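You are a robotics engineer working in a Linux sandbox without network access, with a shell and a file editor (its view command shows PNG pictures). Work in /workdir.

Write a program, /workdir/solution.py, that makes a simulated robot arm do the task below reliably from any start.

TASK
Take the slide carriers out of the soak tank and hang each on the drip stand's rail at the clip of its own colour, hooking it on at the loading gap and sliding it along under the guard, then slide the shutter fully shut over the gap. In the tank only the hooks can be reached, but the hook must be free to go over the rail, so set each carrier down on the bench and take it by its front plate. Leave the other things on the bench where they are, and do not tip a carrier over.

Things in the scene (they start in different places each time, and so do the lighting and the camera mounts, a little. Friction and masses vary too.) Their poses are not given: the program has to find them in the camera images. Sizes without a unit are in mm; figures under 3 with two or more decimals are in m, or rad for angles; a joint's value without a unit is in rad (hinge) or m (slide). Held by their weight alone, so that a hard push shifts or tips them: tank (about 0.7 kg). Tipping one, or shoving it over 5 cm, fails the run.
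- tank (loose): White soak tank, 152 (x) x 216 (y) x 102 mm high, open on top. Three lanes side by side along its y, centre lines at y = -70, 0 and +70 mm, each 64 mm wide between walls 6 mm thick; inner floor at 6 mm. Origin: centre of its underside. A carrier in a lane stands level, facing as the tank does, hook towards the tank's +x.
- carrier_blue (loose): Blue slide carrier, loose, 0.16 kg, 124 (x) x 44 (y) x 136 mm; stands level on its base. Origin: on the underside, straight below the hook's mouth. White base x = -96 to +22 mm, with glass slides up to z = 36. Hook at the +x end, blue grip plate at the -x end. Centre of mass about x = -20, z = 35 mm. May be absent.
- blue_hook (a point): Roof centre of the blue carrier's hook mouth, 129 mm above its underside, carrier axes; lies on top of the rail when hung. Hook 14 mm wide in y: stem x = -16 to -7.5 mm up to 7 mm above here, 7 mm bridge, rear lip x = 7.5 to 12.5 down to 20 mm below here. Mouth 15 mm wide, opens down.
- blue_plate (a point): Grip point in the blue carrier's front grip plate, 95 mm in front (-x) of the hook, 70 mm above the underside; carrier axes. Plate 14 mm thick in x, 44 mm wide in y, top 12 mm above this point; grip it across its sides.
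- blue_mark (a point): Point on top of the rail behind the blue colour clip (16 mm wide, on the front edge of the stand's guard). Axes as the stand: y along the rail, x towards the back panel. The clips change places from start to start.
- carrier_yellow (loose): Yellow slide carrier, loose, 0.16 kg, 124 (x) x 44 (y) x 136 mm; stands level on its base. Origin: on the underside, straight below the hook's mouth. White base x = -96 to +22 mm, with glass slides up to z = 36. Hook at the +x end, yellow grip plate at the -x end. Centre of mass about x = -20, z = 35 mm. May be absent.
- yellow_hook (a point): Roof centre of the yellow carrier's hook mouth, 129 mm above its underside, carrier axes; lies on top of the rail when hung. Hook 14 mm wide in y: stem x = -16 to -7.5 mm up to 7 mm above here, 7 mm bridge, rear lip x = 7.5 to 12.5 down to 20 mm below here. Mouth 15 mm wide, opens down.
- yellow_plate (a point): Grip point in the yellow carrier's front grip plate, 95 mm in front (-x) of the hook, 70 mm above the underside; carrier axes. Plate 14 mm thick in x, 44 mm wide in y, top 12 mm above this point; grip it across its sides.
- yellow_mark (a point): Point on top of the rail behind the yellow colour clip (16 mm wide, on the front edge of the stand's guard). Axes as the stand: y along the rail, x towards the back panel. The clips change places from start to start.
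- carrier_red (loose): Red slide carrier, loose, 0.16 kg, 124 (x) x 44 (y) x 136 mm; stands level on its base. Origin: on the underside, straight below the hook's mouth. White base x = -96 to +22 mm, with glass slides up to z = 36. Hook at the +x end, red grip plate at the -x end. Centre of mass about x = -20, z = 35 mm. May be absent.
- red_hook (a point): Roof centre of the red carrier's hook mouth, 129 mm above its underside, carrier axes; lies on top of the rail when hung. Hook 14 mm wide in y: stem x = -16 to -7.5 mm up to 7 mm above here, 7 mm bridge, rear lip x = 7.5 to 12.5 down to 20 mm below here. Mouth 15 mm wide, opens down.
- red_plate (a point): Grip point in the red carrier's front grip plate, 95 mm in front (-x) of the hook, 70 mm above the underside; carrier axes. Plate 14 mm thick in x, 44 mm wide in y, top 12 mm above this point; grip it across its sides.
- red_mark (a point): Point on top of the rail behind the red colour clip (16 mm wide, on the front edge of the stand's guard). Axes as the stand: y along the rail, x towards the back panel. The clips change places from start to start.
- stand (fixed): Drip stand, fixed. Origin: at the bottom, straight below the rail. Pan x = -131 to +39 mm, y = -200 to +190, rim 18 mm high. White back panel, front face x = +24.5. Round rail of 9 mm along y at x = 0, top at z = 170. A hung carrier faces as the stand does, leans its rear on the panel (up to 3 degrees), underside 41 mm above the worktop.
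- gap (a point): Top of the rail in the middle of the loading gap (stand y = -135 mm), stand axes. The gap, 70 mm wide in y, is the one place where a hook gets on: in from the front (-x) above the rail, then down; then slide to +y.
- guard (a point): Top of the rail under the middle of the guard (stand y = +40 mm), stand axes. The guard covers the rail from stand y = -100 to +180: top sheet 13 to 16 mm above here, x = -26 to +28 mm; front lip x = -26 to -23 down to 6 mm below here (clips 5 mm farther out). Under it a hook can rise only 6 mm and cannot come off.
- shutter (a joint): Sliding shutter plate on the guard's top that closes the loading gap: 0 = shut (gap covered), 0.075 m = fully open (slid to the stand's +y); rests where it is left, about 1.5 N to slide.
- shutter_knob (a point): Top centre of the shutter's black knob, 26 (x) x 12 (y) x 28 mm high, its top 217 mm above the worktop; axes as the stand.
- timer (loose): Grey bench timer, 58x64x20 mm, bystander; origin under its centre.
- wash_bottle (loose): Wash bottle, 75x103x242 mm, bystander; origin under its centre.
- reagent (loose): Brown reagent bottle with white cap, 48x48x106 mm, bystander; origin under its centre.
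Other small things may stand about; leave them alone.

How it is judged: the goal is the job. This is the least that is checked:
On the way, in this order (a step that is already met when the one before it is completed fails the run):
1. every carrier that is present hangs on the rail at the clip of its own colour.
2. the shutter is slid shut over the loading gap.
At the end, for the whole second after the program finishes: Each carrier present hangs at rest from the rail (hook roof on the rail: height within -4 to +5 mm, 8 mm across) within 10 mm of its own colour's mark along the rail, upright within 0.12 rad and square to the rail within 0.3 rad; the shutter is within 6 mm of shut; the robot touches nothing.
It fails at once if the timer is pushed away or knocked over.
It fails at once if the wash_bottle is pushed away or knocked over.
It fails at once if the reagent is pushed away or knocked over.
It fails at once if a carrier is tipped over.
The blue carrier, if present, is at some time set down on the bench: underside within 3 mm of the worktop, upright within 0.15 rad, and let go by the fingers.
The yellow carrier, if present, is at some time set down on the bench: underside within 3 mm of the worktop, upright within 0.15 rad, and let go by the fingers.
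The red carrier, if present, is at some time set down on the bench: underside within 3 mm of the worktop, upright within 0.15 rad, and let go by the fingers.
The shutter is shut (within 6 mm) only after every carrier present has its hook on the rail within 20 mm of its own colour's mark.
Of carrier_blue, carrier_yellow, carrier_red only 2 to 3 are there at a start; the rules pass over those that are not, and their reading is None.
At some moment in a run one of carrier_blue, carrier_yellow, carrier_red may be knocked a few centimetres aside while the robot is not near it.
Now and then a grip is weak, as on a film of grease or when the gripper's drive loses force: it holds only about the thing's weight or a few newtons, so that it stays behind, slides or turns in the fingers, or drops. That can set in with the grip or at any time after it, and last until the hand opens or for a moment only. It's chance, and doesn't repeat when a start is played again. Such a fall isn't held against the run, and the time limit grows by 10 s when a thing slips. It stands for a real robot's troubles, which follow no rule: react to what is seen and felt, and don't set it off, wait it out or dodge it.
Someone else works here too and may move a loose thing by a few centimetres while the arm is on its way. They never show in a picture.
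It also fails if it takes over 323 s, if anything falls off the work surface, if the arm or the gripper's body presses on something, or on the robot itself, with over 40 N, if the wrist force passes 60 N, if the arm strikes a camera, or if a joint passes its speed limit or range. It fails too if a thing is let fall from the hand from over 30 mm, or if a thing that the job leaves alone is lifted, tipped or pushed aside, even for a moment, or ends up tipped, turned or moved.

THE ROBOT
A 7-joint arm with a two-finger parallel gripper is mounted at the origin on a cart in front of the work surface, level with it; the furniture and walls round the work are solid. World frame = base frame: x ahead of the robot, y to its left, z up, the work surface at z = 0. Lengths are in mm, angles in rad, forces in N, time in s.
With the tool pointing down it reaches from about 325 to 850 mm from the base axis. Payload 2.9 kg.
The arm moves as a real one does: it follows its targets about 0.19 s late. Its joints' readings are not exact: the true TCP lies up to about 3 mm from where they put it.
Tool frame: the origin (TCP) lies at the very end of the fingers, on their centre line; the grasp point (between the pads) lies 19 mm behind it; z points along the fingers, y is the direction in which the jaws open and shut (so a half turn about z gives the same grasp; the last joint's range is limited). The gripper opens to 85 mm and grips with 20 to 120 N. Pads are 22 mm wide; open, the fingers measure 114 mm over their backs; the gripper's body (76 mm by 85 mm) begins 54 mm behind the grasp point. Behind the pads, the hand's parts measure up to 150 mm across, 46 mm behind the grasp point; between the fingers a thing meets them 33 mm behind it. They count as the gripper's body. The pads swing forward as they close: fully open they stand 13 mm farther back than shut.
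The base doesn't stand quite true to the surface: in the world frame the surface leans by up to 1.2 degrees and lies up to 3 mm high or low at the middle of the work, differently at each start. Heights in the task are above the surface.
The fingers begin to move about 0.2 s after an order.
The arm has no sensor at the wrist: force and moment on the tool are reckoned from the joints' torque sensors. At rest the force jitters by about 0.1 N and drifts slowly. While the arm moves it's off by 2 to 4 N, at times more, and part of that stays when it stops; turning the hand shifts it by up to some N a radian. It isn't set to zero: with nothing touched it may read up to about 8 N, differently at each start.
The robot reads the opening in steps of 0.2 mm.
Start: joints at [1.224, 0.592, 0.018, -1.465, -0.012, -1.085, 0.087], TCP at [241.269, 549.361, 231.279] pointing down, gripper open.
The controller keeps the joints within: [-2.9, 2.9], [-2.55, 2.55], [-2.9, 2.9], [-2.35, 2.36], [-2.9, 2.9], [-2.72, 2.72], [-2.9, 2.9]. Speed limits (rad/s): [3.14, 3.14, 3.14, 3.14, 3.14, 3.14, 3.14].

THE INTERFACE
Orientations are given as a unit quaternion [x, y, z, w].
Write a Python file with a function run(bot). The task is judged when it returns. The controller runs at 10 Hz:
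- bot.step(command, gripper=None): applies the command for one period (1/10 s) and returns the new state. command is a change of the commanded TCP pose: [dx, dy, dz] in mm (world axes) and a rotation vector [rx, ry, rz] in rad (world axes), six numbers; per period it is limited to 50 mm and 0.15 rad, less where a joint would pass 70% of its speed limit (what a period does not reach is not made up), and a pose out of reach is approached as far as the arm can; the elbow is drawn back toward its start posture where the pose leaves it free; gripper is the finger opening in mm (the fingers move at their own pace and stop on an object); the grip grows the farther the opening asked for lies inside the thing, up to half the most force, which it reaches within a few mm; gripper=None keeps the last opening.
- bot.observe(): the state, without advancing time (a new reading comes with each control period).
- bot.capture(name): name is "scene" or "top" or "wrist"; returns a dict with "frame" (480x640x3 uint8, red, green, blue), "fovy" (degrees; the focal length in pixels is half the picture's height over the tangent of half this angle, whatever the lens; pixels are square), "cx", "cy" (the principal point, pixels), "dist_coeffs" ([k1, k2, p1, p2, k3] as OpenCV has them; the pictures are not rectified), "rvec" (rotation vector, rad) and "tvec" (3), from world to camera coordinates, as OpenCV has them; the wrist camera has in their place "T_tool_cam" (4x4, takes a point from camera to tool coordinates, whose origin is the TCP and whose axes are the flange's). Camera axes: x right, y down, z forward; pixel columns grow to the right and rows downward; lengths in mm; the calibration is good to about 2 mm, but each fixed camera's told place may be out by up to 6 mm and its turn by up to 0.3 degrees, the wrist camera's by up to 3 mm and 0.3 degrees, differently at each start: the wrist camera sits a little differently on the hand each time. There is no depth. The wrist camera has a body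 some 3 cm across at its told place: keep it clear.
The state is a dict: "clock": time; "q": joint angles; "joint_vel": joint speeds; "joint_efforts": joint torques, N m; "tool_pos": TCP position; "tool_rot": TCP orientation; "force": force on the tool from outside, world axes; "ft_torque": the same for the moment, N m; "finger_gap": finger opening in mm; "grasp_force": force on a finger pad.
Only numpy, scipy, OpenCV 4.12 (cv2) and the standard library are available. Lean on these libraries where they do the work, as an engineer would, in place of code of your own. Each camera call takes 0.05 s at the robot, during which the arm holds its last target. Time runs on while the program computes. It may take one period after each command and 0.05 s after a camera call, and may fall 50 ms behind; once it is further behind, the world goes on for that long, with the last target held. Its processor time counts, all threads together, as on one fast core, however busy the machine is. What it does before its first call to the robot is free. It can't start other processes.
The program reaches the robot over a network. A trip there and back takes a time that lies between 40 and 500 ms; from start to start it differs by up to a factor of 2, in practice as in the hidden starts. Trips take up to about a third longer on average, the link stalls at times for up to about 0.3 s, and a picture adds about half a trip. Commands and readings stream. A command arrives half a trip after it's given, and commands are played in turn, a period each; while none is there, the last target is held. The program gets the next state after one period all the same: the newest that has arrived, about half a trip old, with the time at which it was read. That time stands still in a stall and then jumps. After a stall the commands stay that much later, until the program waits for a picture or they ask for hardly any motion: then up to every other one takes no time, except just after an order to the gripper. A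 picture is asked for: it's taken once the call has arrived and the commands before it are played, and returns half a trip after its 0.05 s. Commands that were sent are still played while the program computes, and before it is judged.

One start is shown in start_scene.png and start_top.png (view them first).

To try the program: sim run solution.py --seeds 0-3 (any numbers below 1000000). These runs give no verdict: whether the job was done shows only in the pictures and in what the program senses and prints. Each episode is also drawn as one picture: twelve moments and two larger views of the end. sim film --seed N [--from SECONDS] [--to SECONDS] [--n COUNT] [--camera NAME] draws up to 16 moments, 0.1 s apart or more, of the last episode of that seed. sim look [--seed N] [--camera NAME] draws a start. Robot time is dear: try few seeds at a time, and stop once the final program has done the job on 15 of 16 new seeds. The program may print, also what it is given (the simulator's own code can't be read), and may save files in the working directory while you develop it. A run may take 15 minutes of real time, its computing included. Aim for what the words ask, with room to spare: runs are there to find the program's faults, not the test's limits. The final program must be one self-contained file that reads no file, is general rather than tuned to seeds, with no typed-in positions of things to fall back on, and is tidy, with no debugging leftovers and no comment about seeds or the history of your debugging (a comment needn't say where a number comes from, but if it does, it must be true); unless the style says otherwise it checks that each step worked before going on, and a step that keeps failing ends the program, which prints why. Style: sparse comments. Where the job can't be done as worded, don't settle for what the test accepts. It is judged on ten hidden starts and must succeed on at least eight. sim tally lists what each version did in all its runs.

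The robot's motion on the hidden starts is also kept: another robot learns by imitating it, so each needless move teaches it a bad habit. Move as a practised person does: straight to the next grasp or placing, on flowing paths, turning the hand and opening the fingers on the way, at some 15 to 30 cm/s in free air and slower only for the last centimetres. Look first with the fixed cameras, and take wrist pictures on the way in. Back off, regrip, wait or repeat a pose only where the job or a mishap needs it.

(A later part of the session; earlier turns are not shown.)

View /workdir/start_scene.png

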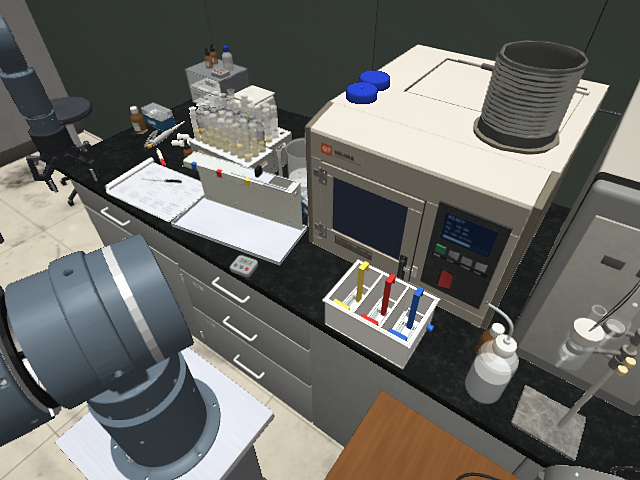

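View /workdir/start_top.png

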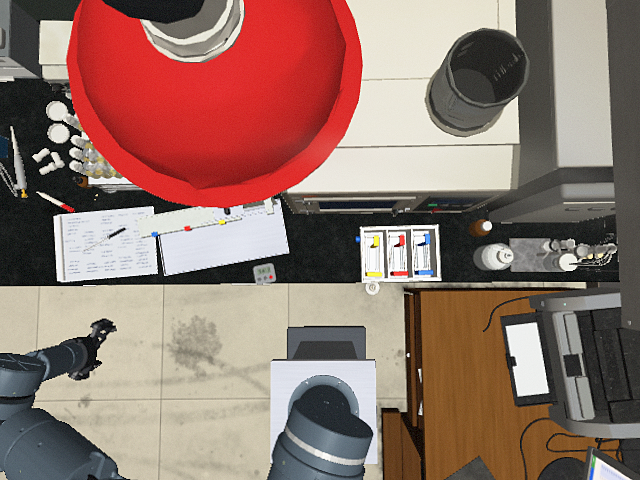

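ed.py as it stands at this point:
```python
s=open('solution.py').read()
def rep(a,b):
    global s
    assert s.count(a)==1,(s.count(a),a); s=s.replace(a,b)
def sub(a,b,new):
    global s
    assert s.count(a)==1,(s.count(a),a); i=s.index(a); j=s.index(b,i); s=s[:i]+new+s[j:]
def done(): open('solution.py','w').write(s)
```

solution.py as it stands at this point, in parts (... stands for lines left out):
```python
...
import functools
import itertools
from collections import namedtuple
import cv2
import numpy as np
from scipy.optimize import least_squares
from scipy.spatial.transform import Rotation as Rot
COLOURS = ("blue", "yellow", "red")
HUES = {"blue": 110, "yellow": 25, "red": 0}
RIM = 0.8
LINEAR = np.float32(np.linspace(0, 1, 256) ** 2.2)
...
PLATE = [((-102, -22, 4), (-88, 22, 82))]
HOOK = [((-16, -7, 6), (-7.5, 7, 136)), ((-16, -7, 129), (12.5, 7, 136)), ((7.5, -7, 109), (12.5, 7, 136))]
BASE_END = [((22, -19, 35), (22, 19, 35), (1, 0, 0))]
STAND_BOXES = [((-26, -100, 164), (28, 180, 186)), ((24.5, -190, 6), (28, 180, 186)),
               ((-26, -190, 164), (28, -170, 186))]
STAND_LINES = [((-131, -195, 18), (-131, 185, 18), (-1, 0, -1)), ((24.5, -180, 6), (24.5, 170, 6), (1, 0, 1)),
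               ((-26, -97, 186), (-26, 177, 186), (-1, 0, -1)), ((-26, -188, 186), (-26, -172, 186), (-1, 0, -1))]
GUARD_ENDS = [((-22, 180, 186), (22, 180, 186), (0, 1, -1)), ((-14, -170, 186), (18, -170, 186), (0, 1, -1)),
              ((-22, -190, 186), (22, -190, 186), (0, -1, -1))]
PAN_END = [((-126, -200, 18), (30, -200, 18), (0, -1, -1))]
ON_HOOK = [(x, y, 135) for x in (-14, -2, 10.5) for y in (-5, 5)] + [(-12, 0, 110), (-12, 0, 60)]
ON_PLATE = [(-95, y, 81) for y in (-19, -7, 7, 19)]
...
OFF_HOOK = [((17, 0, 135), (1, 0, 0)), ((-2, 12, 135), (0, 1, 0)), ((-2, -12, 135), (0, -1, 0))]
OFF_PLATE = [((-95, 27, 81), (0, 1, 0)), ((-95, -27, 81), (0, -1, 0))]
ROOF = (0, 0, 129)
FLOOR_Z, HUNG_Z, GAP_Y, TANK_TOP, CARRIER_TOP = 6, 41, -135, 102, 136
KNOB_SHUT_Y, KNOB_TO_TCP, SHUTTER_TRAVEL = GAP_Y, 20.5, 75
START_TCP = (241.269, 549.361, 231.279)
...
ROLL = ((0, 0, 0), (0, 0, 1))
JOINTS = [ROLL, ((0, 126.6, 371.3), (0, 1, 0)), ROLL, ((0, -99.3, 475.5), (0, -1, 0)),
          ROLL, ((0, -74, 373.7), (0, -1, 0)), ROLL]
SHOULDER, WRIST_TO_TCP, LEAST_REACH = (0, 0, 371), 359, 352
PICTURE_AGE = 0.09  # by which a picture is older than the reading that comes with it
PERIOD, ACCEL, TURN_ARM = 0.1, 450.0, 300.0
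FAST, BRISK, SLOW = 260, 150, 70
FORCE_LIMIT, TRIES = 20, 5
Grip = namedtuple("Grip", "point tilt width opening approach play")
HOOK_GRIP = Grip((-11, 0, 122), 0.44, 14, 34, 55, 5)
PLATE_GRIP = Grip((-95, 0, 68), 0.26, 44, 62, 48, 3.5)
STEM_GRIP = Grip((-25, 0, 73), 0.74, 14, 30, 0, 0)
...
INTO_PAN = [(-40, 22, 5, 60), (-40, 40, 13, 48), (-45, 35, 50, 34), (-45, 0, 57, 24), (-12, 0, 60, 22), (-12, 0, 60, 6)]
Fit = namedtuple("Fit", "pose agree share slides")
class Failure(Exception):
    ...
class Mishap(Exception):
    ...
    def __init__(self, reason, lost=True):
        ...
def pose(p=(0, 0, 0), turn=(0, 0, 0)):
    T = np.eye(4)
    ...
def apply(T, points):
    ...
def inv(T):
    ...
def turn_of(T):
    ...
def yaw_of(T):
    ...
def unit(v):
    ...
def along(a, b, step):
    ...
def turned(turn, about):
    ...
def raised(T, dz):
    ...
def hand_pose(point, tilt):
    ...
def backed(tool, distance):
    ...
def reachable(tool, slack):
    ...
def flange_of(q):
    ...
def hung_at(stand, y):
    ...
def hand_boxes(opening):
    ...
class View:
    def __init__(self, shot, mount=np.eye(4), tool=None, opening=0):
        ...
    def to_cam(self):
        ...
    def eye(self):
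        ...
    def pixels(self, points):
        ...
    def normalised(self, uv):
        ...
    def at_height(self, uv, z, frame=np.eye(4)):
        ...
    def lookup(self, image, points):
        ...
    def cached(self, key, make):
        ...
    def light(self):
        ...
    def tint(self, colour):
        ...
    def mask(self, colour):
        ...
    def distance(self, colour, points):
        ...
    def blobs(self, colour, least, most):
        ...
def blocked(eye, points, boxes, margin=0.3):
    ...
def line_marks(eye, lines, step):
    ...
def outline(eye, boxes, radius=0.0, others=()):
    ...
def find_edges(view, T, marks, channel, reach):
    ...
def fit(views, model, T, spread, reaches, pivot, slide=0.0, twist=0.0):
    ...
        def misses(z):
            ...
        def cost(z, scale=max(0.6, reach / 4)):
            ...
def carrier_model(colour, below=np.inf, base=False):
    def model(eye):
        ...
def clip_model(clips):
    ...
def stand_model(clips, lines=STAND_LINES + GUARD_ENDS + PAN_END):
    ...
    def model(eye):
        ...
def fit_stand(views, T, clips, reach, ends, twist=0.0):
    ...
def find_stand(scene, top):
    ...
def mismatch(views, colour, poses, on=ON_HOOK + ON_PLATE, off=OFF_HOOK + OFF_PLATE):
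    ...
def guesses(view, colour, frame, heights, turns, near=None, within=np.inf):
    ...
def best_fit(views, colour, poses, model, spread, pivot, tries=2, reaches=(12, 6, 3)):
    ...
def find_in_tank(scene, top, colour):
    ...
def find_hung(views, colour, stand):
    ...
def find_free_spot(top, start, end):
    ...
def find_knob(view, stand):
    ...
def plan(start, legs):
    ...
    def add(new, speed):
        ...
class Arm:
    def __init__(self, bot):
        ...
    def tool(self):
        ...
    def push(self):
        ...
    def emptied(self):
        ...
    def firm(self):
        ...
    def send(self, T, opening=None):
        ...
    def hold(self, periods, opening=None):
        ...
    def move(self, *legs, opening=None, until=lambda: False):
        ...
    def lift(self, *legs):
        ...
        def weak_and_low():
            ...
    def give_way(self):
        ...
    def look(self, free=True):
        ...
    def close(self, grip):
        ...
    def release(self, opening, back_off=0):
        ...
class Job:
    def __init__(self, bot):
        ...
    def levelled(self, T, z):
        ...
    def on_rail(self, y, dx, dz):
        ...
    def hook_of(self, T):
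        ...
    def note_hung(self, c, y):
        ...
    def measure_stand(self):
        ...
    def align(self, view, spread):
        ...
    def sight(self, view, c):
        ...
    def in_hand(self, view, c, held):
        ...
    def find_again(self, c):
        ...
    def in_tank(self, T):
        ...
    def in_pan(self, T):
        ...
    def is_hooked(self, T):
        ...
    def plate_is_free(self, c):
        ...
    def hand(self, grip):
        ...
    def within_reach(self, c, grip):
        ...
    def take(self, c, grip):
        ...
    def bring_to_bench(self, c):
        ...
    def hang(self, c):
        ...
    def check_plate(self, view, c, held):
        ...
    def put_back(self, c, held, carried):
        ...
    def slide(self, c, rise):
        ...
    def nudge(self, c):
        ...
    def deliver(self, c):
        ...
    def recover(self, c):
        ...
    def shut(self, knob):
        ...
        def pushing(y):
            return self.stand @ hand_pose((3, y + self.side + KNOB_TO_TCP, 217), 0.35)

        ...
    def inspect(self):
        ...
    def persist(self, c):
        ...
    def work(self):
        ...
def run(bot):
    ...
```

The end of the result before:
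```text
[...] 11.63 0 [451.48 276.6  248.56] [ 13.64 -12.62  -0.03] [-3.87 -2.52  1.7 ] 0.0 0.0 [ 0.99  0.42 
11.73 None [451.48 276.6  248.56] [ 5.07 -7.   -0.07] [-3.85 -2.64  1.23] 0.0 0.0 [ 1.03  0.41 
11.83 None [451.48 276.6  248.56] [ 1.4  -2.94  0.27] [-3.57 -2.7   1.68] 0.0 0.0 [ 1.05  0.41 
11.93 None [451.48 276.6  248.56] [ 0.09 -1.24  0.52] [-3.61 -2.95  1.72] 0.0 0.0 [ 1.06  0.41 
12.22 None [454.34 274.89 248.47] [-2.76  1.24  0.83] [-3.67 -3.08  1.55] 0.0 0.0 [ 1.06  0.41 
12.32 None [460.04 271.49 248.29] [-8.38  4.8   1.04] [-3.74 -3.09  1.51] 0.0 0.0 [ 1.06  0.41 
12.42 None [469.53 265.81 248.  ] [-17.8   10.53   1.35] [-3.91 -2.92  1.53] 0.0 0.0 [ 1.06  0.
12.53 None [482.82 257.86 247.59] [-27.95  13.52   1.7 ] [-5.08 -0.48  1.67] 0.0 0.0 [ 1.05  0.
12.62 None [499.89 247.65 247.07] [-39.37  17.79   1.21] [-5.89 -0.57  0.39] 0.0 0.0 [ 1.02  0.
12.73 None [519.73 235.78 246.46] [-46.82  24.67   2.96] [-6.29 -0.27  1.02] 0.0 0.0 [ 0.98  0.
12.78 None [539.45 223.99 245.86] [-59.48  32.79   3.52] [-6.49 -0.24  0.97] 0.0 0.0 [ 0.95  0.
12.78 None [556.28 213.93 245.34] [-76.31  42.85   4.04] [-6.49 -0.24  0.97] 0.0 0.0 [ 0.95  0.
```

```bash
cd /workdir && sed -i 's/KNOB_TO_TCP, 217), 0.35)/KNOB_TO_TCP, 219), 0.35)/' solution.py && sed -n 1,56p solution.py && sed -n '/^class Arm/,$p' solution.py && python3 - <<'E'
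import ast,re
s=open('/workdir/solution.py').read(); t=ast.parse(s)
names=set()
for n in ast.walk(t):
    if isinstance(n,(ast.FunctionDef,ast.ClassDef)): names.add(n.name)
    if isinstance(n,ast.Name) and isinstance(n.ctx,ast.Store): names.add(n.id)
print([n for n in names if len(re.findall(r'\b'+n+r'\b',s))<2])
E
```

```text
"""Hang the slide carriers on the drip stand at their own clips, then shut the shutter. Units: mm, rad, N, s."""
import functools
import itertools
from collections import namedtuple

import cv2
import numpy as np
from scipy.optimize import least_squares
from scipy.spatial.transform import Rotation as Rot

COLOURS = ("blue", "yellow", "red")
HUES = {"blue": 110, "yellow": 25, "red": 0}
RIM = 0.8
LINEAR = np.float32(np.linspace(0, 1, 256) ** 2.2)

# Shapes in each thing's own frame. A box is (low corner, high corner); a line is (end, end, darker side).
PLATE = [((-102, -22, 4), (-88, 22, 82))]
HOOK = [((-16, -7, 6), (-7.5, 7, 136)), ((-16, -7, 129), (12.5, 7, 136)), ((7.5, -7, 109), (12.5, 7, 136))]
BASE_END = [((22, -19, 35), (22, 19, 35), (1, 0, 0))]
STAND_BOXES = [((-26, -100, 164), (28, 180, 186)), ((24.5, -190, 6), (28, 180, 186)),
               ((-26, -190, 164), (28, -170, 186))]
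STAND_LINES = [((-131, -195, 18), (-131, 185, 18), (-1, 0, -1)), ((24.5, -180, 6), (24.5, 170, 6), (1, 0, 1)),
               ((-26, -97, 186), (-26, 177, 186), (-1, 0, -1)), ((-26, -188, 186), (-26, -172, 186), (-1, 0, -1))]
GUARD_ENDS = [((-22, 180, 186), (22, 180, 186), (0, 1, -1)), ((-14, -170, 186), (18, -170, 186), (0, 1, -1)),
              ((-22, -190, 186), (22, -190, 186), (0, -1, -1))]
PAN_END = [((-126, -200, 18), (30, -200, 18), (0, -1, -1))]
ON_HOOK = [(x, y, 135) for x in (-14, -2, 10.5) for y in (-5, 5)] + [(-12, 0, 110), (-12, 0, 60)]
ON_PLATE = [(-95, y, 81) for y in (-19, -7, 7, 19)]
# Points just off the coloured parts, each with the direction in which it lies off.
OFF_HOOK = [((17, 0, 135), (1, 0, 0)), ((-2, 12, 135), (0, 1, 0)), ((-2, -12, 135), (0, -1, 0))]
OFF_PLATE = [((-95, 27, 81), (0, 1, 0)), ((-95, -27, 81), (0, -1, 0))]
ROOF = (0, 0, 129)
FLOOR_Z, HUNG_Z, GAP_Y, TANK_TOP, CARRIER_TOP = 6, 41, -135, 102, 136
KNOB_SHUT_Y, KNOB_TO_TCP, SHUTTER_TRAVEL = GAP_Y, 20.5, 75

START_TCP = (241.269, 549.361, 231.279)
# Each joint's offset from the one before, and its axis; fitted to the robot's own readings.
ROLL = ((0, 0, 0), (0, 0, 1))
JOINTS = [ROLL, ((0, 126.6, 371.3), (0, 1, 0)), ROLL, ((0, -99.3, 475.5), (0, -1, 0)),
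          ROLL, ((0, -74, 373.7), (0, -1, 0)), ROLL]
SHOULDER, WRIST_TO_TCP, LEAST_REACH = (0, 0, 371), 359, 352
PICTURE_AGE = 0.09  # by which a picture is older than the reading that comes with it
PERIOD, ACCEL, TURN_ARM = 0.1, 450.0, 300.0
FAST, BRISK, SLOW = 260, 150, 70
FORCE_LIMIT, TRIES = 20, 5

Grip = namedtuple("Grip", "point tilt width opening approach play")
HOOK_GRIP = Grip((-11, 0, 122), 0.44, 14, 34, 55, 5)
PLATE_GRIP = Grip((-95, 0, 68), 0.26, 44, 62, 48, 3.5)
STEM_GRIP = Grip((-25, 0, 73), 0.74, 14, 30, 0, 0)
# From before the gap down into the pan: x, how much farther back for a drooping carrier, y from the gap, z.
INTO_PAN = [(-40, 22, 5, 60), (-40, 40, 13, 48), (-45, 35, 50, 34), (-45, 0, 57, 24), (-12, 0, 60, 22), (-12, 0, 60, 6)]
Fit = namedtuple("Fit", "pose agree share slides")


class Failure(Exception):
class Arm:
    def __init__(self, bot):
        self.bot, self.state = bot, bot.observe()
        self.target = pose(START_TCP, (0, 0, yaw_of(self.tool) + np.pi)) @ pose(turn=(np.pi, 0, 0))
        self.rest_force, self.mount, self.holding, self.way_out = self.state["force"], np.eye(4), None, []

    @property
    def tool(self):
        return pose(self.state["tool_pos"], Rot.from_quat(self.state["tool_rot"]).as_rotvec())

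    @property
    def push(self):
        return self.state["force"] - self.rest_force

    @property
    def emptied(self):
        return self.holding is not None and self.state["finger_gap"] < self.holding.width - 5

    @property
    def firm(self):
        return self.state["grasp_force"] > 45

    def send(self, T, opening=None):
        self.state = self.bot.step(np.r_[T[:3, 3] - self.target[:3, 3], turn_of(T @ inv(self.target))], opening)
        self.target = T

    def hold(self, periods, opening=None):
        for _ in range(periods):
            self.send(self.target, opening)

    def move(self, *legs, opening=None, until=lambda: False):
        """Follow the legs, watching force and grip; the fingers take `opening` once clear of the start."""
        start, path = self.target[:3, 3], plan(self.target, [*self.way_out, *legs])
        self.way_out = []
        for i, T in enumerate(path):
            heading = unit(T[:3, 3] - self.target[:3, 3])
            clear = np.linalg.norm(T[:3, 3] - start) > 90 or i == len(path) - 1
            self.send(T, opening if clear else None)
            if np.linalg.norm(self.push - max(0, self.push @ heading) * heading) > FORCE_LIMIT:
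                self.give_way()
                raise Mishap("the hand met an obstacle")
            if self.emptied:
                raise Mishap("it slipped out of the fingers")
            if until():
                return

    def lift(self, *legs):
        """Move off with a fresh grip; if it goes weak while the thing is still low, set it back and let go."""
        start = self.target

        def weak_and_low():
            return not self.firm and np.linalg.norm((self.target - start)[:3, 3]) < 25

        self.move(*legs, until=weak_and_low)
        if weak_and_low():
            self.send(start)
            self.release(self.holding.opening)
            raise Mishap("the grip went weak", lost=False)

    def give_way(self):
        """Take the target back to where the hand was stopped."""
        goal = self.tool[:3, 3] + 1.5 * unit(self.push)
        while (distance := np.linalg.norm(goal - self.target[:3, 3])) > 0.01:
            self.send(pose((goal - self.target[:3, 3]) * min(1, 35 / distance)) @ self.target)

    def look(self, free=True):
        """A wrist picture once the arm has caught up; `free` says that the hand touches nothing."""
        self.hold(3)
        shot = self.bot.capture("wrist")
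        self.state = self.bot.observe()
        if self.emptied:
            raise Mishap("it slipped out of the fingers")
        q, speed = np.asarray(self.state["q"]), np.asarray(self.state["joint_vel"])
        tool = flange_of(q - PICTURE_AGE * speed) @ inv(flange_of(q)) @ self.tool
        if free:
            self.rest_force = self.state["force"]
            if np.linalg.norm(self.tool[:3, 3] - self.target[:3, 3]) > 12:  # the controller has cut a command short
                self.hold(8)
                self.target = self.tool
        return View(shot, self.mount, tool, self.state["finger_gap"])

    def close(self, grip):
        """Grip; the hand rises a little as the pads swing forward."""
        self.holding, start, touching = grip, self.target, 0
        for i in range(20):
            self.send(backed(start, 0.6 * (i > 1)), grip.width - 14)
            touching += self.state["finger_gap"] < grip.width + 1
            if self.firm or self.emptied or touching > 3:
                break
        if abs(self.state["finger_gap"] - grip.width) > 4 or not self.firm:
            self.release(grip.opening)
            raise Mishap("the fingers got no firm grip", lost=False)

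    def release(self, opening, back_off=0):
        """Open the fingers; the next move begins by drawing them back by `back_off`."""
        self.holding = None
        self.hold(4, opening)
        if back_off:
            self.way_out = [(backed(self.target, back_off), 200, back_off / 2)]


# ---------------------------------------------------------------- the job

class Job:
    def __init__(self, bot):
        self.bot = bot
        scene, top = View(bot.capture("scene")), View(bot.capture("top"))
        self.stand, self.clips = find_stand(scene, top)
        found = {c: find_in_tank(scene, top, c) for c in COLOURS}
        found = {c: T for c, T in found.items() if T is not None}
        if len(found) < 2:
            raise Failure("fewer than two carriers are in the pictures")
        nearest = max(found.values(), key=lambda T: T[1, 3])
        spot = find_free_spot(top, nearest[:3, 3], apply(self.stand, (-60, GAP_Y, 0)))
        self.arm = Arm(bot)
        self.measure_stand()
        self.scene_mount = self.align(scene, [5, 5, 3, 0, 0, 0])
        self.spot = self.levelled(pose(spot), 0)
        self.at = {c: self.levelled(T, FLOOR_Z) for c, T in found.items()}
        self.hung, self.side = {}, 0.0

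    def levelled(self, T, z):
        """T set upright at height z above the worktop, which is the stand's base plane."""
        local = inv(self.stand) @ T
        return self.stand @ pose((*local[:2, 3], z), (0, 0, yaw_of(local)))

    def on_rail(self, y, dx, dz):
        return self.stand @ pose((dx, y, HUNG_Z + dz))

    def hook_of(self, T):
        """Where a carrier's hook is: across, along and above the rail."""
        return apply(inv(self.on_rail(0, 0, 0)) @ T, ROOF) - ROOF

    def note_hung(self, c, y):
        self.hung[c], self.at[c] = y, hung_at(self.stand, y)

    # ------------------------------------------------------------ looking

    def measure_stand(self):
        """Two wrist pictures, taken in passing, give the rail's line whatever the camera's twist."""
        views = []
        for y in (110, -90):
            self.arm.move((self.stand @ hand_pose((-165, y, 270), 0.44), FAST, 0))
            views.append(self.arm.look())
        found, self.clips = fit_stand(views, self.stand, self.clips, 24, GUARD_ENDS, twist=0.004)
        if found.share < 0.6:
            raise Failure("the stand does not match the wrist pictures")
        self.stand, self.arm.mount = found.pose, views[0].mount

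    def align(self, view, spread):
        """The camera's mount, corrected so that the picture agrees with the stand's known pose."""
        model = stand_model(self.clips, STAND_LINES + GUARD_ENDS)
        seen = fit([view], model, self.stand, spread, (6, 3), (-26, 40, 186)).pose
        return view.to_cam @ seen @ inv(self.stand) @ inv(view.told)

    def sight(self, view, c):
        """The carrier's pose, near where it is expected."""
        expected = self.at[c]
        if c in self.hung:
            found = find_hung([view], c, self.stand)
        else:
            poses = guesses(view, c, expected, [0], [(0, 0, a) for a in np.arange(-0.4, 0.41, 0.1)], expected, 70)
            found = best_fit([view], c, poses, carrier_model(c), [8, 8, 0, 0, 0, .1], (-30, 0, 110))
        if found.agree < 25 or found.share < 0.5:
            raise Mishap("it is not where it was")
        return found.pose

    def in_hand(self, view, c, held):
        """The held carrier's pose in the tool's frame, and whether it has slipped from `held`."""
        grip, expected = self.arm.holding, view.tool @ held
        model, spread = carrier_model(c, base=grip.width == HOOK_GRIP.width), [4, 2, 4, .005, .05, .015]
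        found = fit([view], model, expected, spread, (10, 5, 3), grip.point)
        if found.share < 0.65:
            poses = np.array([expected @ pose((dx, 0, dz)) @ turned((0, a, 0), grip.point) for dx in range(-12, 13, 3)
                              for dz in range(-30, 7, 3) for a in np.arange(-0.3, 1.3, 0.05)])
            found = max(found, best_fit([view], c, poses, model, spread, grip.point, 6), key=lambda f: f.agree)
        now = inv(view.tool) @ found.pose
        ends = np.array([(-95, 0, 0), (0, 0, 129)])
        slip = np.linalg.norm((apply(inv(held) @ now, ends) - ends)[:, ::2], axis=1).max()
        return (now, slip > grip.play) if found.agree >= 25 else (held, True)

    def find_again(self, c):
        """Look down on the place where a carrier was lost and find out how it stands."""
        arm, (x, y) = self.arm, self.at[c][:2, 3]
        arm.move((hand_pose((np.clip(x - 130, 375, 420), y, 300), 0.26), FAST, 0), opening=85)
        views = [arm.look(), View(self.bot.capture("scene"), self.scene_mount)]
        found = find_hung(views, c, self.stand)
        if found.share > 0.72 and found.agree >= 40:
            return self.note_hung(c, self.hook_of(found.pose)[1])
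        turns = [(0, 0, a) for a in np.arange(-1.6, 1.6, 0.13) - yaw_of(self.stand)]
        poses = guesses(views[0], c, self.stand, [3, HUNG_Z, TANK_TOP], turns, self.at[c], 240)
        found = best_fit(views, c, poses, carrier_model(c), [8, 8, 15, .2, .2, .1], (-30, 0, 110), 8)
        if found.share < 0.35 or found.pose[2, 2] < 0.8:
            raise Failure(f"the {c} carrier is not to be seen standing upright")
        self.hung.pop(c, None)
        self.at[c], local = found.pose, inv(self.stand) @ found.pose
        if self.is_hooked(found.pose):
            self.note_hung(c, self.hook_of(found.pose)[1])
        elif local[2, 2] > 0.998 and local[2, 3] < 15:
            self.at[c] = self.levelled(found.pose, FLOOR_Z * (self.in_tank(found.pose) or self.in_pan(found.pose)))

    def in_tank(self, T):
        return T[1, 3] < self.spot[1, 3] - 110

    def in_pan(self, T):
        return (inv(self.stand) @ T)[1, 3] > -222

    def is_hooked(self, T):
        x, _, z = self.hook_of(T)
        return abs(x) < 7 and -8 < z < 13

    def plate_is_free(self, c):
        T = self.at[c]
        roomy = T[1, 3] > self.spot[1, 3] - 50 and abs(yaw_of(T)) < 0.6 and T[2, 2] > 0.99
        return self.in_pan(T) or roomy and reachable(T @ self.hand(PLATE_GRIP), 8)

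    # ------------------------------------------------------------ handling

    def hand(self, grip):
        return hand_pose(np.add(grip.point, (0, self.side, 0)), grip.tilt)

    def within_reach(self, c, grip):
        """The grip, with the hand leaning back no more than the arm allows."""
        while not reachable(self.at[c] @ self.hand(grip), 8) and grip.tilt > 0:
            grip = grip._replace(tilt=grip.tilt - 0.04)
        return grip

    def take(self, c, grip):
        """Look at the carrier on the way in and grip it; returns its pose in the tool's frame."""
        arm, grip = self.arm, self.within_reach(c, grip)
        arm.move((backed(self.at[c] @ self.hand(grip), grip.approach), FAST, 0), opening=grip.opening)
        self.at[c] = self.sight(arm.look(), c)
        tool = self.at[c] @ self.hand(grip)
        arm.move((backed(tool, grip.approach - 12), BRISK, 8), (tool, SLOW, 0))
        arm.close(grip)
        return inv(arm.tool) @ self.at[c]

    def bring_to_bench(self, c):
        arm = self.arm
        held = self.take(c, HOOK_GRIP)
        source, hand = self.at[c], inv(held)
        passed = any(source[1, 3] + 30 < T[1, 3] < self.spot[1, 3] for T in self.at.values())
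        height = 40 + max(FLOOR_Z + CARRIER_TOP if passed else TANK_TOP * self.in_tank(source), source[2, 3])
        try:
            arm.lift((raised(source, 12) @ hand, SLOW, 5), (self.levelled(source, height) @ hand, 200, 35),
                     (raised(self.spot, height) @ hand, FAST, 60), (raised(self.spot, 35) @ hand, 200, 0))
            now, slipped = self.in_hand(arm.look(), c, held)
            hand, margin = (inv(now), 3) if slipped else (hand, 0.7)
            arm.move((raised(self.spot, 12) @ hand, BRISK, 5), (raised(self.spot, margin) @ hand, 45, 0))
        finally:
            self.at[c] = arm.tool @ held if arm.holding else source
        arm.hold(1)
        arm.release(PLATE_GRIP.opening)
        self.at[c] = self.spot

    def hang(self, c):
        """Take the carrier by its plate, hook it on in the gap and slide it to its clip."""
        arm, held = self.arm, self.take(c, PLATE_GRIP)
        _, y, z = (inv(self.stand) @ self.at[c])[:3, 3]
        if self.in_pan(self.at[c]):
            front = self.on_rail(y, -55, -13)
        else:
            front = self.on_rail(GAP_Y - 35, -55, 22)
            front[0, 3] = min(front[0, 3], self.spot[0, 3] + 12)  # keeps clear of what stands behind the free place
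        stages = [[(front, FAST, 30), (self.on_rail(GAP_Y, -38, 27), BRISK, 0)],
                  [(self.on_rail(GAP_Y, -0.3, 27), SLOW, 4), (self.on_rail(GAP_Y, -0.3, 2.2), 45, 0)]]
        try:
            arm.lift((self.levelled(self.at[c], z + 18) @ inv(held), BRISK, 0))
            held, sound = self.check_plate(arm.look(), c, held)
            while sound and stages:
                legs = [(T @ inv(held), speed, radius) for T, speed, radius in stages.pop(0)]
                arm.move(*legs, until=lambda: not arm.firm)
                arrived = arm.firm
                held, sound = self.check_plate(arm.look(arrived and bool(stages)), c, held)
                sound = sound and arrived
        except Mishap:
            if arm.emptied:
                self.at[c] = arm.tool @ held
            if arm.emptied or not arm.holding:
                raise
            held, sound = self.in_hand(arm.look(False), c, held)[0], False
        if not self.is_hooked(arm.tool @ held):
            self.put_back(c, held, carried=len(stages) < 2)
            raise Mishap("it did not stay firm and square in the fingers", lost=False)
        self.note_hung(c, self.hook_of(arm.target @ held)[1])
        if not sound or self.hook_of(arm.tool @ held)[2] > 4.7 or np.linalg.norm(arm.push) > 6:
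            arm.release(PLATE_GRIP.opening, 85)
            raise Mishap("it is on the rail, but not firm and square in the fingers")
        self.slide(c, 0)
        arm.release(PLATE_GRIP.opening, 85)

    def check_plate(self, view, c, held):
        """How the carrier sits in a grip on its plate, and whether that grip is sound."""
        now, slipped = self.in_hand(view, c, held)
        if slipped:
            return now, False
        # The jaws centre and square the plate; its height and pitch are known best from the bench.
        change, self.side = inv(held) @ now, apply(now, PLATE_GRIP.point)[1]
        centred = pose((0, apply(change, PLATE_GRIP.point)[1], 0)) @ turned((0, 0, yaw_of(change)), PLATE_GRIP.point)
        return held @ centred, self.arm.firm

    def put_back(self, c, held, carried):
        """Stand the carrier down on what it is over. If it droops, its far end drags and it pivots level."""
        arm, place, way = self.arm, self.at[c], []
        hand = hand_pose(apply(inv(held), (0, 0, -19)), arm.holding.tilt)
        if carried and self.in_pan(arm.target @ inv(hand)):
            x, y, z = (inv(self.stand) @ arm.target @ inv(hand))[:3, 3]
            across, _, above = self.hook_of(arm.tool @ held)
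            z += max(27 - above, 0) * (across > -20 and above > 0)
            arm.move(*((self.stand @ pose(p) @ hand, SLOW, 4) for p in ((x, y, z), (-40, GAP_Y, z))))
            arc = np.clip(turn_of(hand @ held)[1] / 0.7, 0, 1) if arm.firm else 1
            *way, place = (self.stand @ pose((x - arc * back, GAP_Y + y, z)) for x, back, y, z in INTO_PAN)
        elif carried:
            way, place = [raised(self.spot, 24)], self.spot
        try:
            if arm.firm:
                arm.hold(2, PLATE_GRIP.width - 0.15)
            arm.move(*((T @ hand, SLOW, 8) for T in way), (raised(place, 2) @ hand, 35, 0))
        finally:
            self.at[c] = arm.tool @ inv(hand)
        arm.release(PLATE_GRIP.opening)
        self.at[c] = place

    def slide(self, c, rise):
        """Slide the carrier that is between the fingers along the rail to its clip; the hand rises by `rise`."""
        arm, way = self.arm, self.clips[c] - self.hung[c]
        ease = min(0.2, 12 / max(abs(way), 1))
        arm.move(*((pose(part * self.stand[:3, :3] @ (0, way, rise)) @ arm.target, speed, 5)
                   for part, speed in ((3 * ease, 90), (1 - ease, BRISK), (1, 50))))
        self.note_hung(c, self.clips[c])
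        arm.hold(2)

    def nudge(self, c):
        """Push a hung carrier to its clip by its stem, where there is room even if it touches a neighbour."""
        arm, grip = self.arm, self.within_reach(c, STEM_GRIP)
        hand, entry = self.hand(grip), hand_pose((-78, self.side, 135), 0.46)
        try:
            arm.move((self.at[c] @ entry, FAST, 25), (self.at[c] @ hand, SLOW, 0), opening=grip.opening)
            arm.release(grip.width)
            self.slide(c, 5)  # sinking fingers would jam the hook on the rail
        finally:
            arm.release(grip.opening)
            arm.way_out = [(arm.target @ inv(hand) @ entry, BRISK, 25)]

    def deliver(self, c):
        if c in self.hung:
            return self.nudge(c)
        if not self.plate_is_free(c):
            self.bring_to_bench(c)
        self.hang(c)

    def recover(self, c):
        """Let go, draw back and look for the carrier."""
        arm = self.arm
        if arm.holding and not arm.emptied and c not in self.hung and (inv(self.stand) @ self.at[c])[2, 3] > 25:
            raise Failure(f"the {c} carrier is caught in the air")
        if not arm.way_out:
            arm.release(max(arm.state["finger_gap"] + 12, HOOK_GRIP.opening), 70)
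        self.find_again(c)

    def shut(self, knob):
        """Push the knob home with the back of the shut fingers, which keeps the hand away from the stand's end."""
        arm = self.arm

        def pushing(y):
            return self.stand @ hand_pose((3, y + self.side + KNOB_TO_TCP, 219), 0.35)

        try:
            arm.move((backed(pushing(knob + 8), 45), FAST, 20), (pushing(knob + 8), SLOW, 6),
                     (pushing(min(knob, KNOB_SHUT_Y + 12)), 110, 5), (pushing(KNOB_SHUT_Y), 20, 0))
            arm.hold(2)
        except Mishap as mishap:
            print(f"Trouble with the shutter: {mishap}.")
        arm.way_out = [(backed(pose(5 * self.stand[:3, 1]) @ arm.target, 50), BRISK, 20)]

    def inspect(self):
        """See where the carriers hang; returns where the shutter's knob is."""
        self.arm.move((self.stand @ hand_pose((-130, 10, 265), 0.35), FAST, 0), opening=0)
        view = self.arm.look()
        view.mount = self.align(view, [2, 3, 2, .004, .004, .004])
        for c in list(self.hung):
            try:
                self.note_hung(c, self.hook_of(self.sight(view, c))[1])
            except Mishap:
                self.find_again(c)
        return find_knob(view, self.stand)

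    # ------------------------------------------------------------ the order of work

    def persist(self, c):
        for _ in range(TRIES):
            try:
                return self.deliver(c)
            except Mishap as mishap:
                print(f"Trouble with the {c} carrier: {mishap}.")
                if mishap.lost:
                    self.recover(c)
        raise Failure(f"the {c} carrier went wrong {TRIES} times")

    def work(self):
        """Do the job; returns how far from its clip each carrier is seen to hang."""
        order = sorted(self.at, key=self.clips.get, reverse=True)  # carriers cannot pass one another on the rail
        for c in order:
            self.persist(c)
        for _ in range(TRIES + 1):
            knob = self.inspect()
            off = {c: self.hung.get(c, -np.inf) - self.clips[c] for c in order}
            strays = [c for c in order if off[c] < -6] + [c for c in reversed(order) if off[c] > 6]
            for c in strays:
                print(f"The {c} carrier is not at its clip; putting that right.")
                self.persist(c)
            if not strays:
                if knob < KNOB_SHUT_Y + 4:
                    return off
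                self.shut(knob)
        raise Failure("the shutter does not shut" if not strays else "the carriers do not stay at their clips")


def run(bot):
    try:
        off = Job(bot).work()
        print("The shutter is shut; mm from the clips:", ", ".join(f"{c} {y:+.1f}" for c, y in off.items()))
    except (Failure, Mishap) as reason:
        print(f"Stopped: {reason}.")
['run']
```

```bash
cd /workdir && cat > e9.py <<'E'
from ed import *
rep('''            hand, margin = (inv(now), 3) if slipped else (hand, 0.7)
''','''            sunk = -(hand @ now)[2, 3]
            hand, margin = (inv(now), 3) if slipped else (hand, max(0.7, sunk - 0.5))
''')
rep('''# Each joint's offset from the one before, and its axis; fitted to the robot's own readings.
ROLL = ((0, 0, 0), (0, 0, 1))
''','''ROLL = ((0, 0, 0), (0, 0, 1))
# Each joint's offset from the one before, and its axis; fitted to the robot's own readings.
''')
rep('''# From before the gap down into the pan: x, how much farther back for a drooping carrier, y from the gap, z.
INTO_PAN = [(-40, 22, 5, 60), (-40, 40, 13, 48), (-45, 35, 50, 34), (-45, 0, 57, 24), (-12, 0, 60, 22), (-12, 0, 60, 6)]
Fit = namedtuple("Fit", "pose agree share slides")
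''','''# From before the gap down into the pan: x, how much farther back for a drooping carrier, y from the gap, z.
INTO_PAN = [(-40, 22, 5, 60), (-40, 40, 13, 48), (-45, 35, 50, 34), (-45, 0, 57, 24), (-12, 0, 60, 22), (-12, 0, 60, 6)]

Fit = namedtuple("Fit", "pose agree share slides")
''')
done()
E
python3 e9.py; awk 'length>120{print FILENAME":"FNR": "length}' solution.py; md5sum solution.py; sim run solution.py --seeds 100-103
```

```text
57e125ff8d05bbcfcbd24198c5880a47  solution.py
seed 100: ran (54.93 s, 0.49 s of it while the program computed)
  peaks (forces smoothed over 0.04 s; joint_speed as a share of its limit): {'wrist_N': 19.55, 'joint_speed': 0.42}; upsets: ['carrier_red knocked at 26.1 s']
  printed:
    The shutter is shut; mm from the clips: red +3.3, blue +0.9
seed 101: ran (54.17 s, 0.55 s of it while the program computed)
  peaks (forces smoothed over 0.04 s; joint_speed as a share of its limit): {'wrist_N': 21.04, 'joint_speed': 0.54}; upsets: ['carrier_yellow knocked at 30.5 s']
  printed:
    The shutter is shut; mm from the clips: yellow +0.9, red -3.3
seed 102: ran (84.07 s, 0.71 s of it while the program computed)
  peaks (forces smoothed over 0.04 s; joint_speed as a share of its limit): {'wrist_N': 18.42, 'joint_speed': 0.39}; upsets: ['carrier_yellow knocked at 11.0 s']
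  printed:
    Trouble with the red carrier: it did not stay firm and square in the fingers.
    The shutter is shut; mm from the clips: red +1.6, yellow -1.0, blue -3.2
seed 103: stopped at 56.08 s: the force at the wrist passed 60 N (56.08 s, 0.57 s of it while the program computed)
  peaks (forces smoothed over 0.04 s; joint_speed as a share of its limit): {'wrist_N': 61.42, 'joint_speed': 0.49}; upsets: ['carrier_yellow knocked at 23.4 s']
  printed:
    Trouble with the blue carrier: it did not stay firm and square in the fingers.
seed 100 drawn, picture: /workdir/pics/film_44_100.png
seed 101 drawn, picture: /workdir/pics/film_44_101.png
seed 102 drawn, picture: /workdir/pics/film_44_102.png
seed 103 drawn, picture: /workdir/pics/film_44_103.png
4 run
```

View /workdir/pics/film_44_103.png

```bash
cd /workdir && sim film --seed 103 --from 50.0 --to 56.1 --n 16 --camera wrist; sim film --seed 103 --from 42 --to 56 --n 16 --camera scene
```

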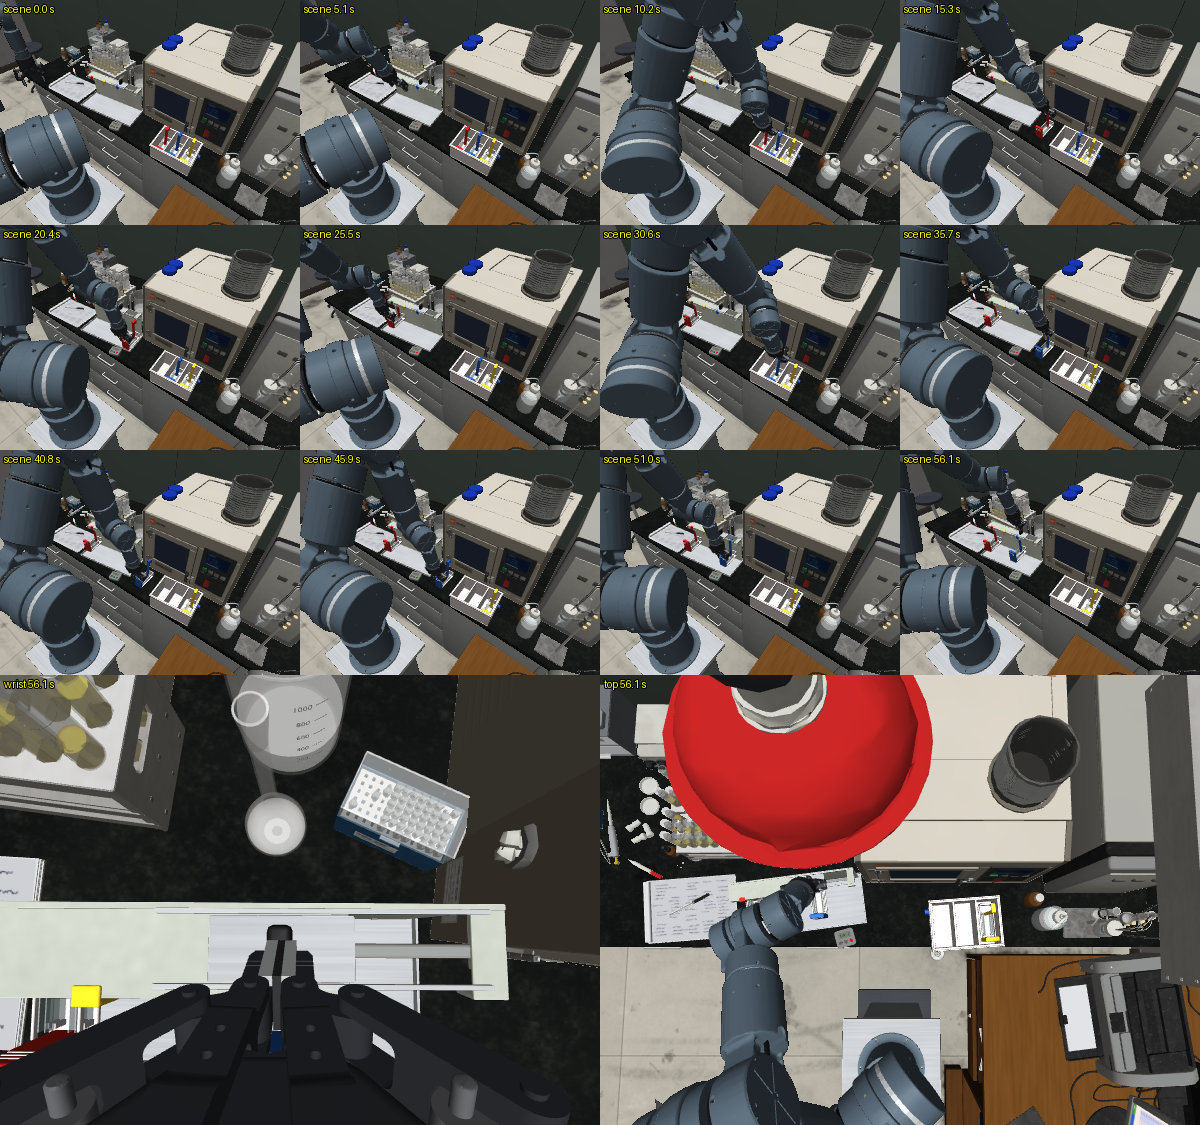

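```text
picture: /workdir/pics/part_2_103.png
picture: /workdir/pics/part_3_103.png
```

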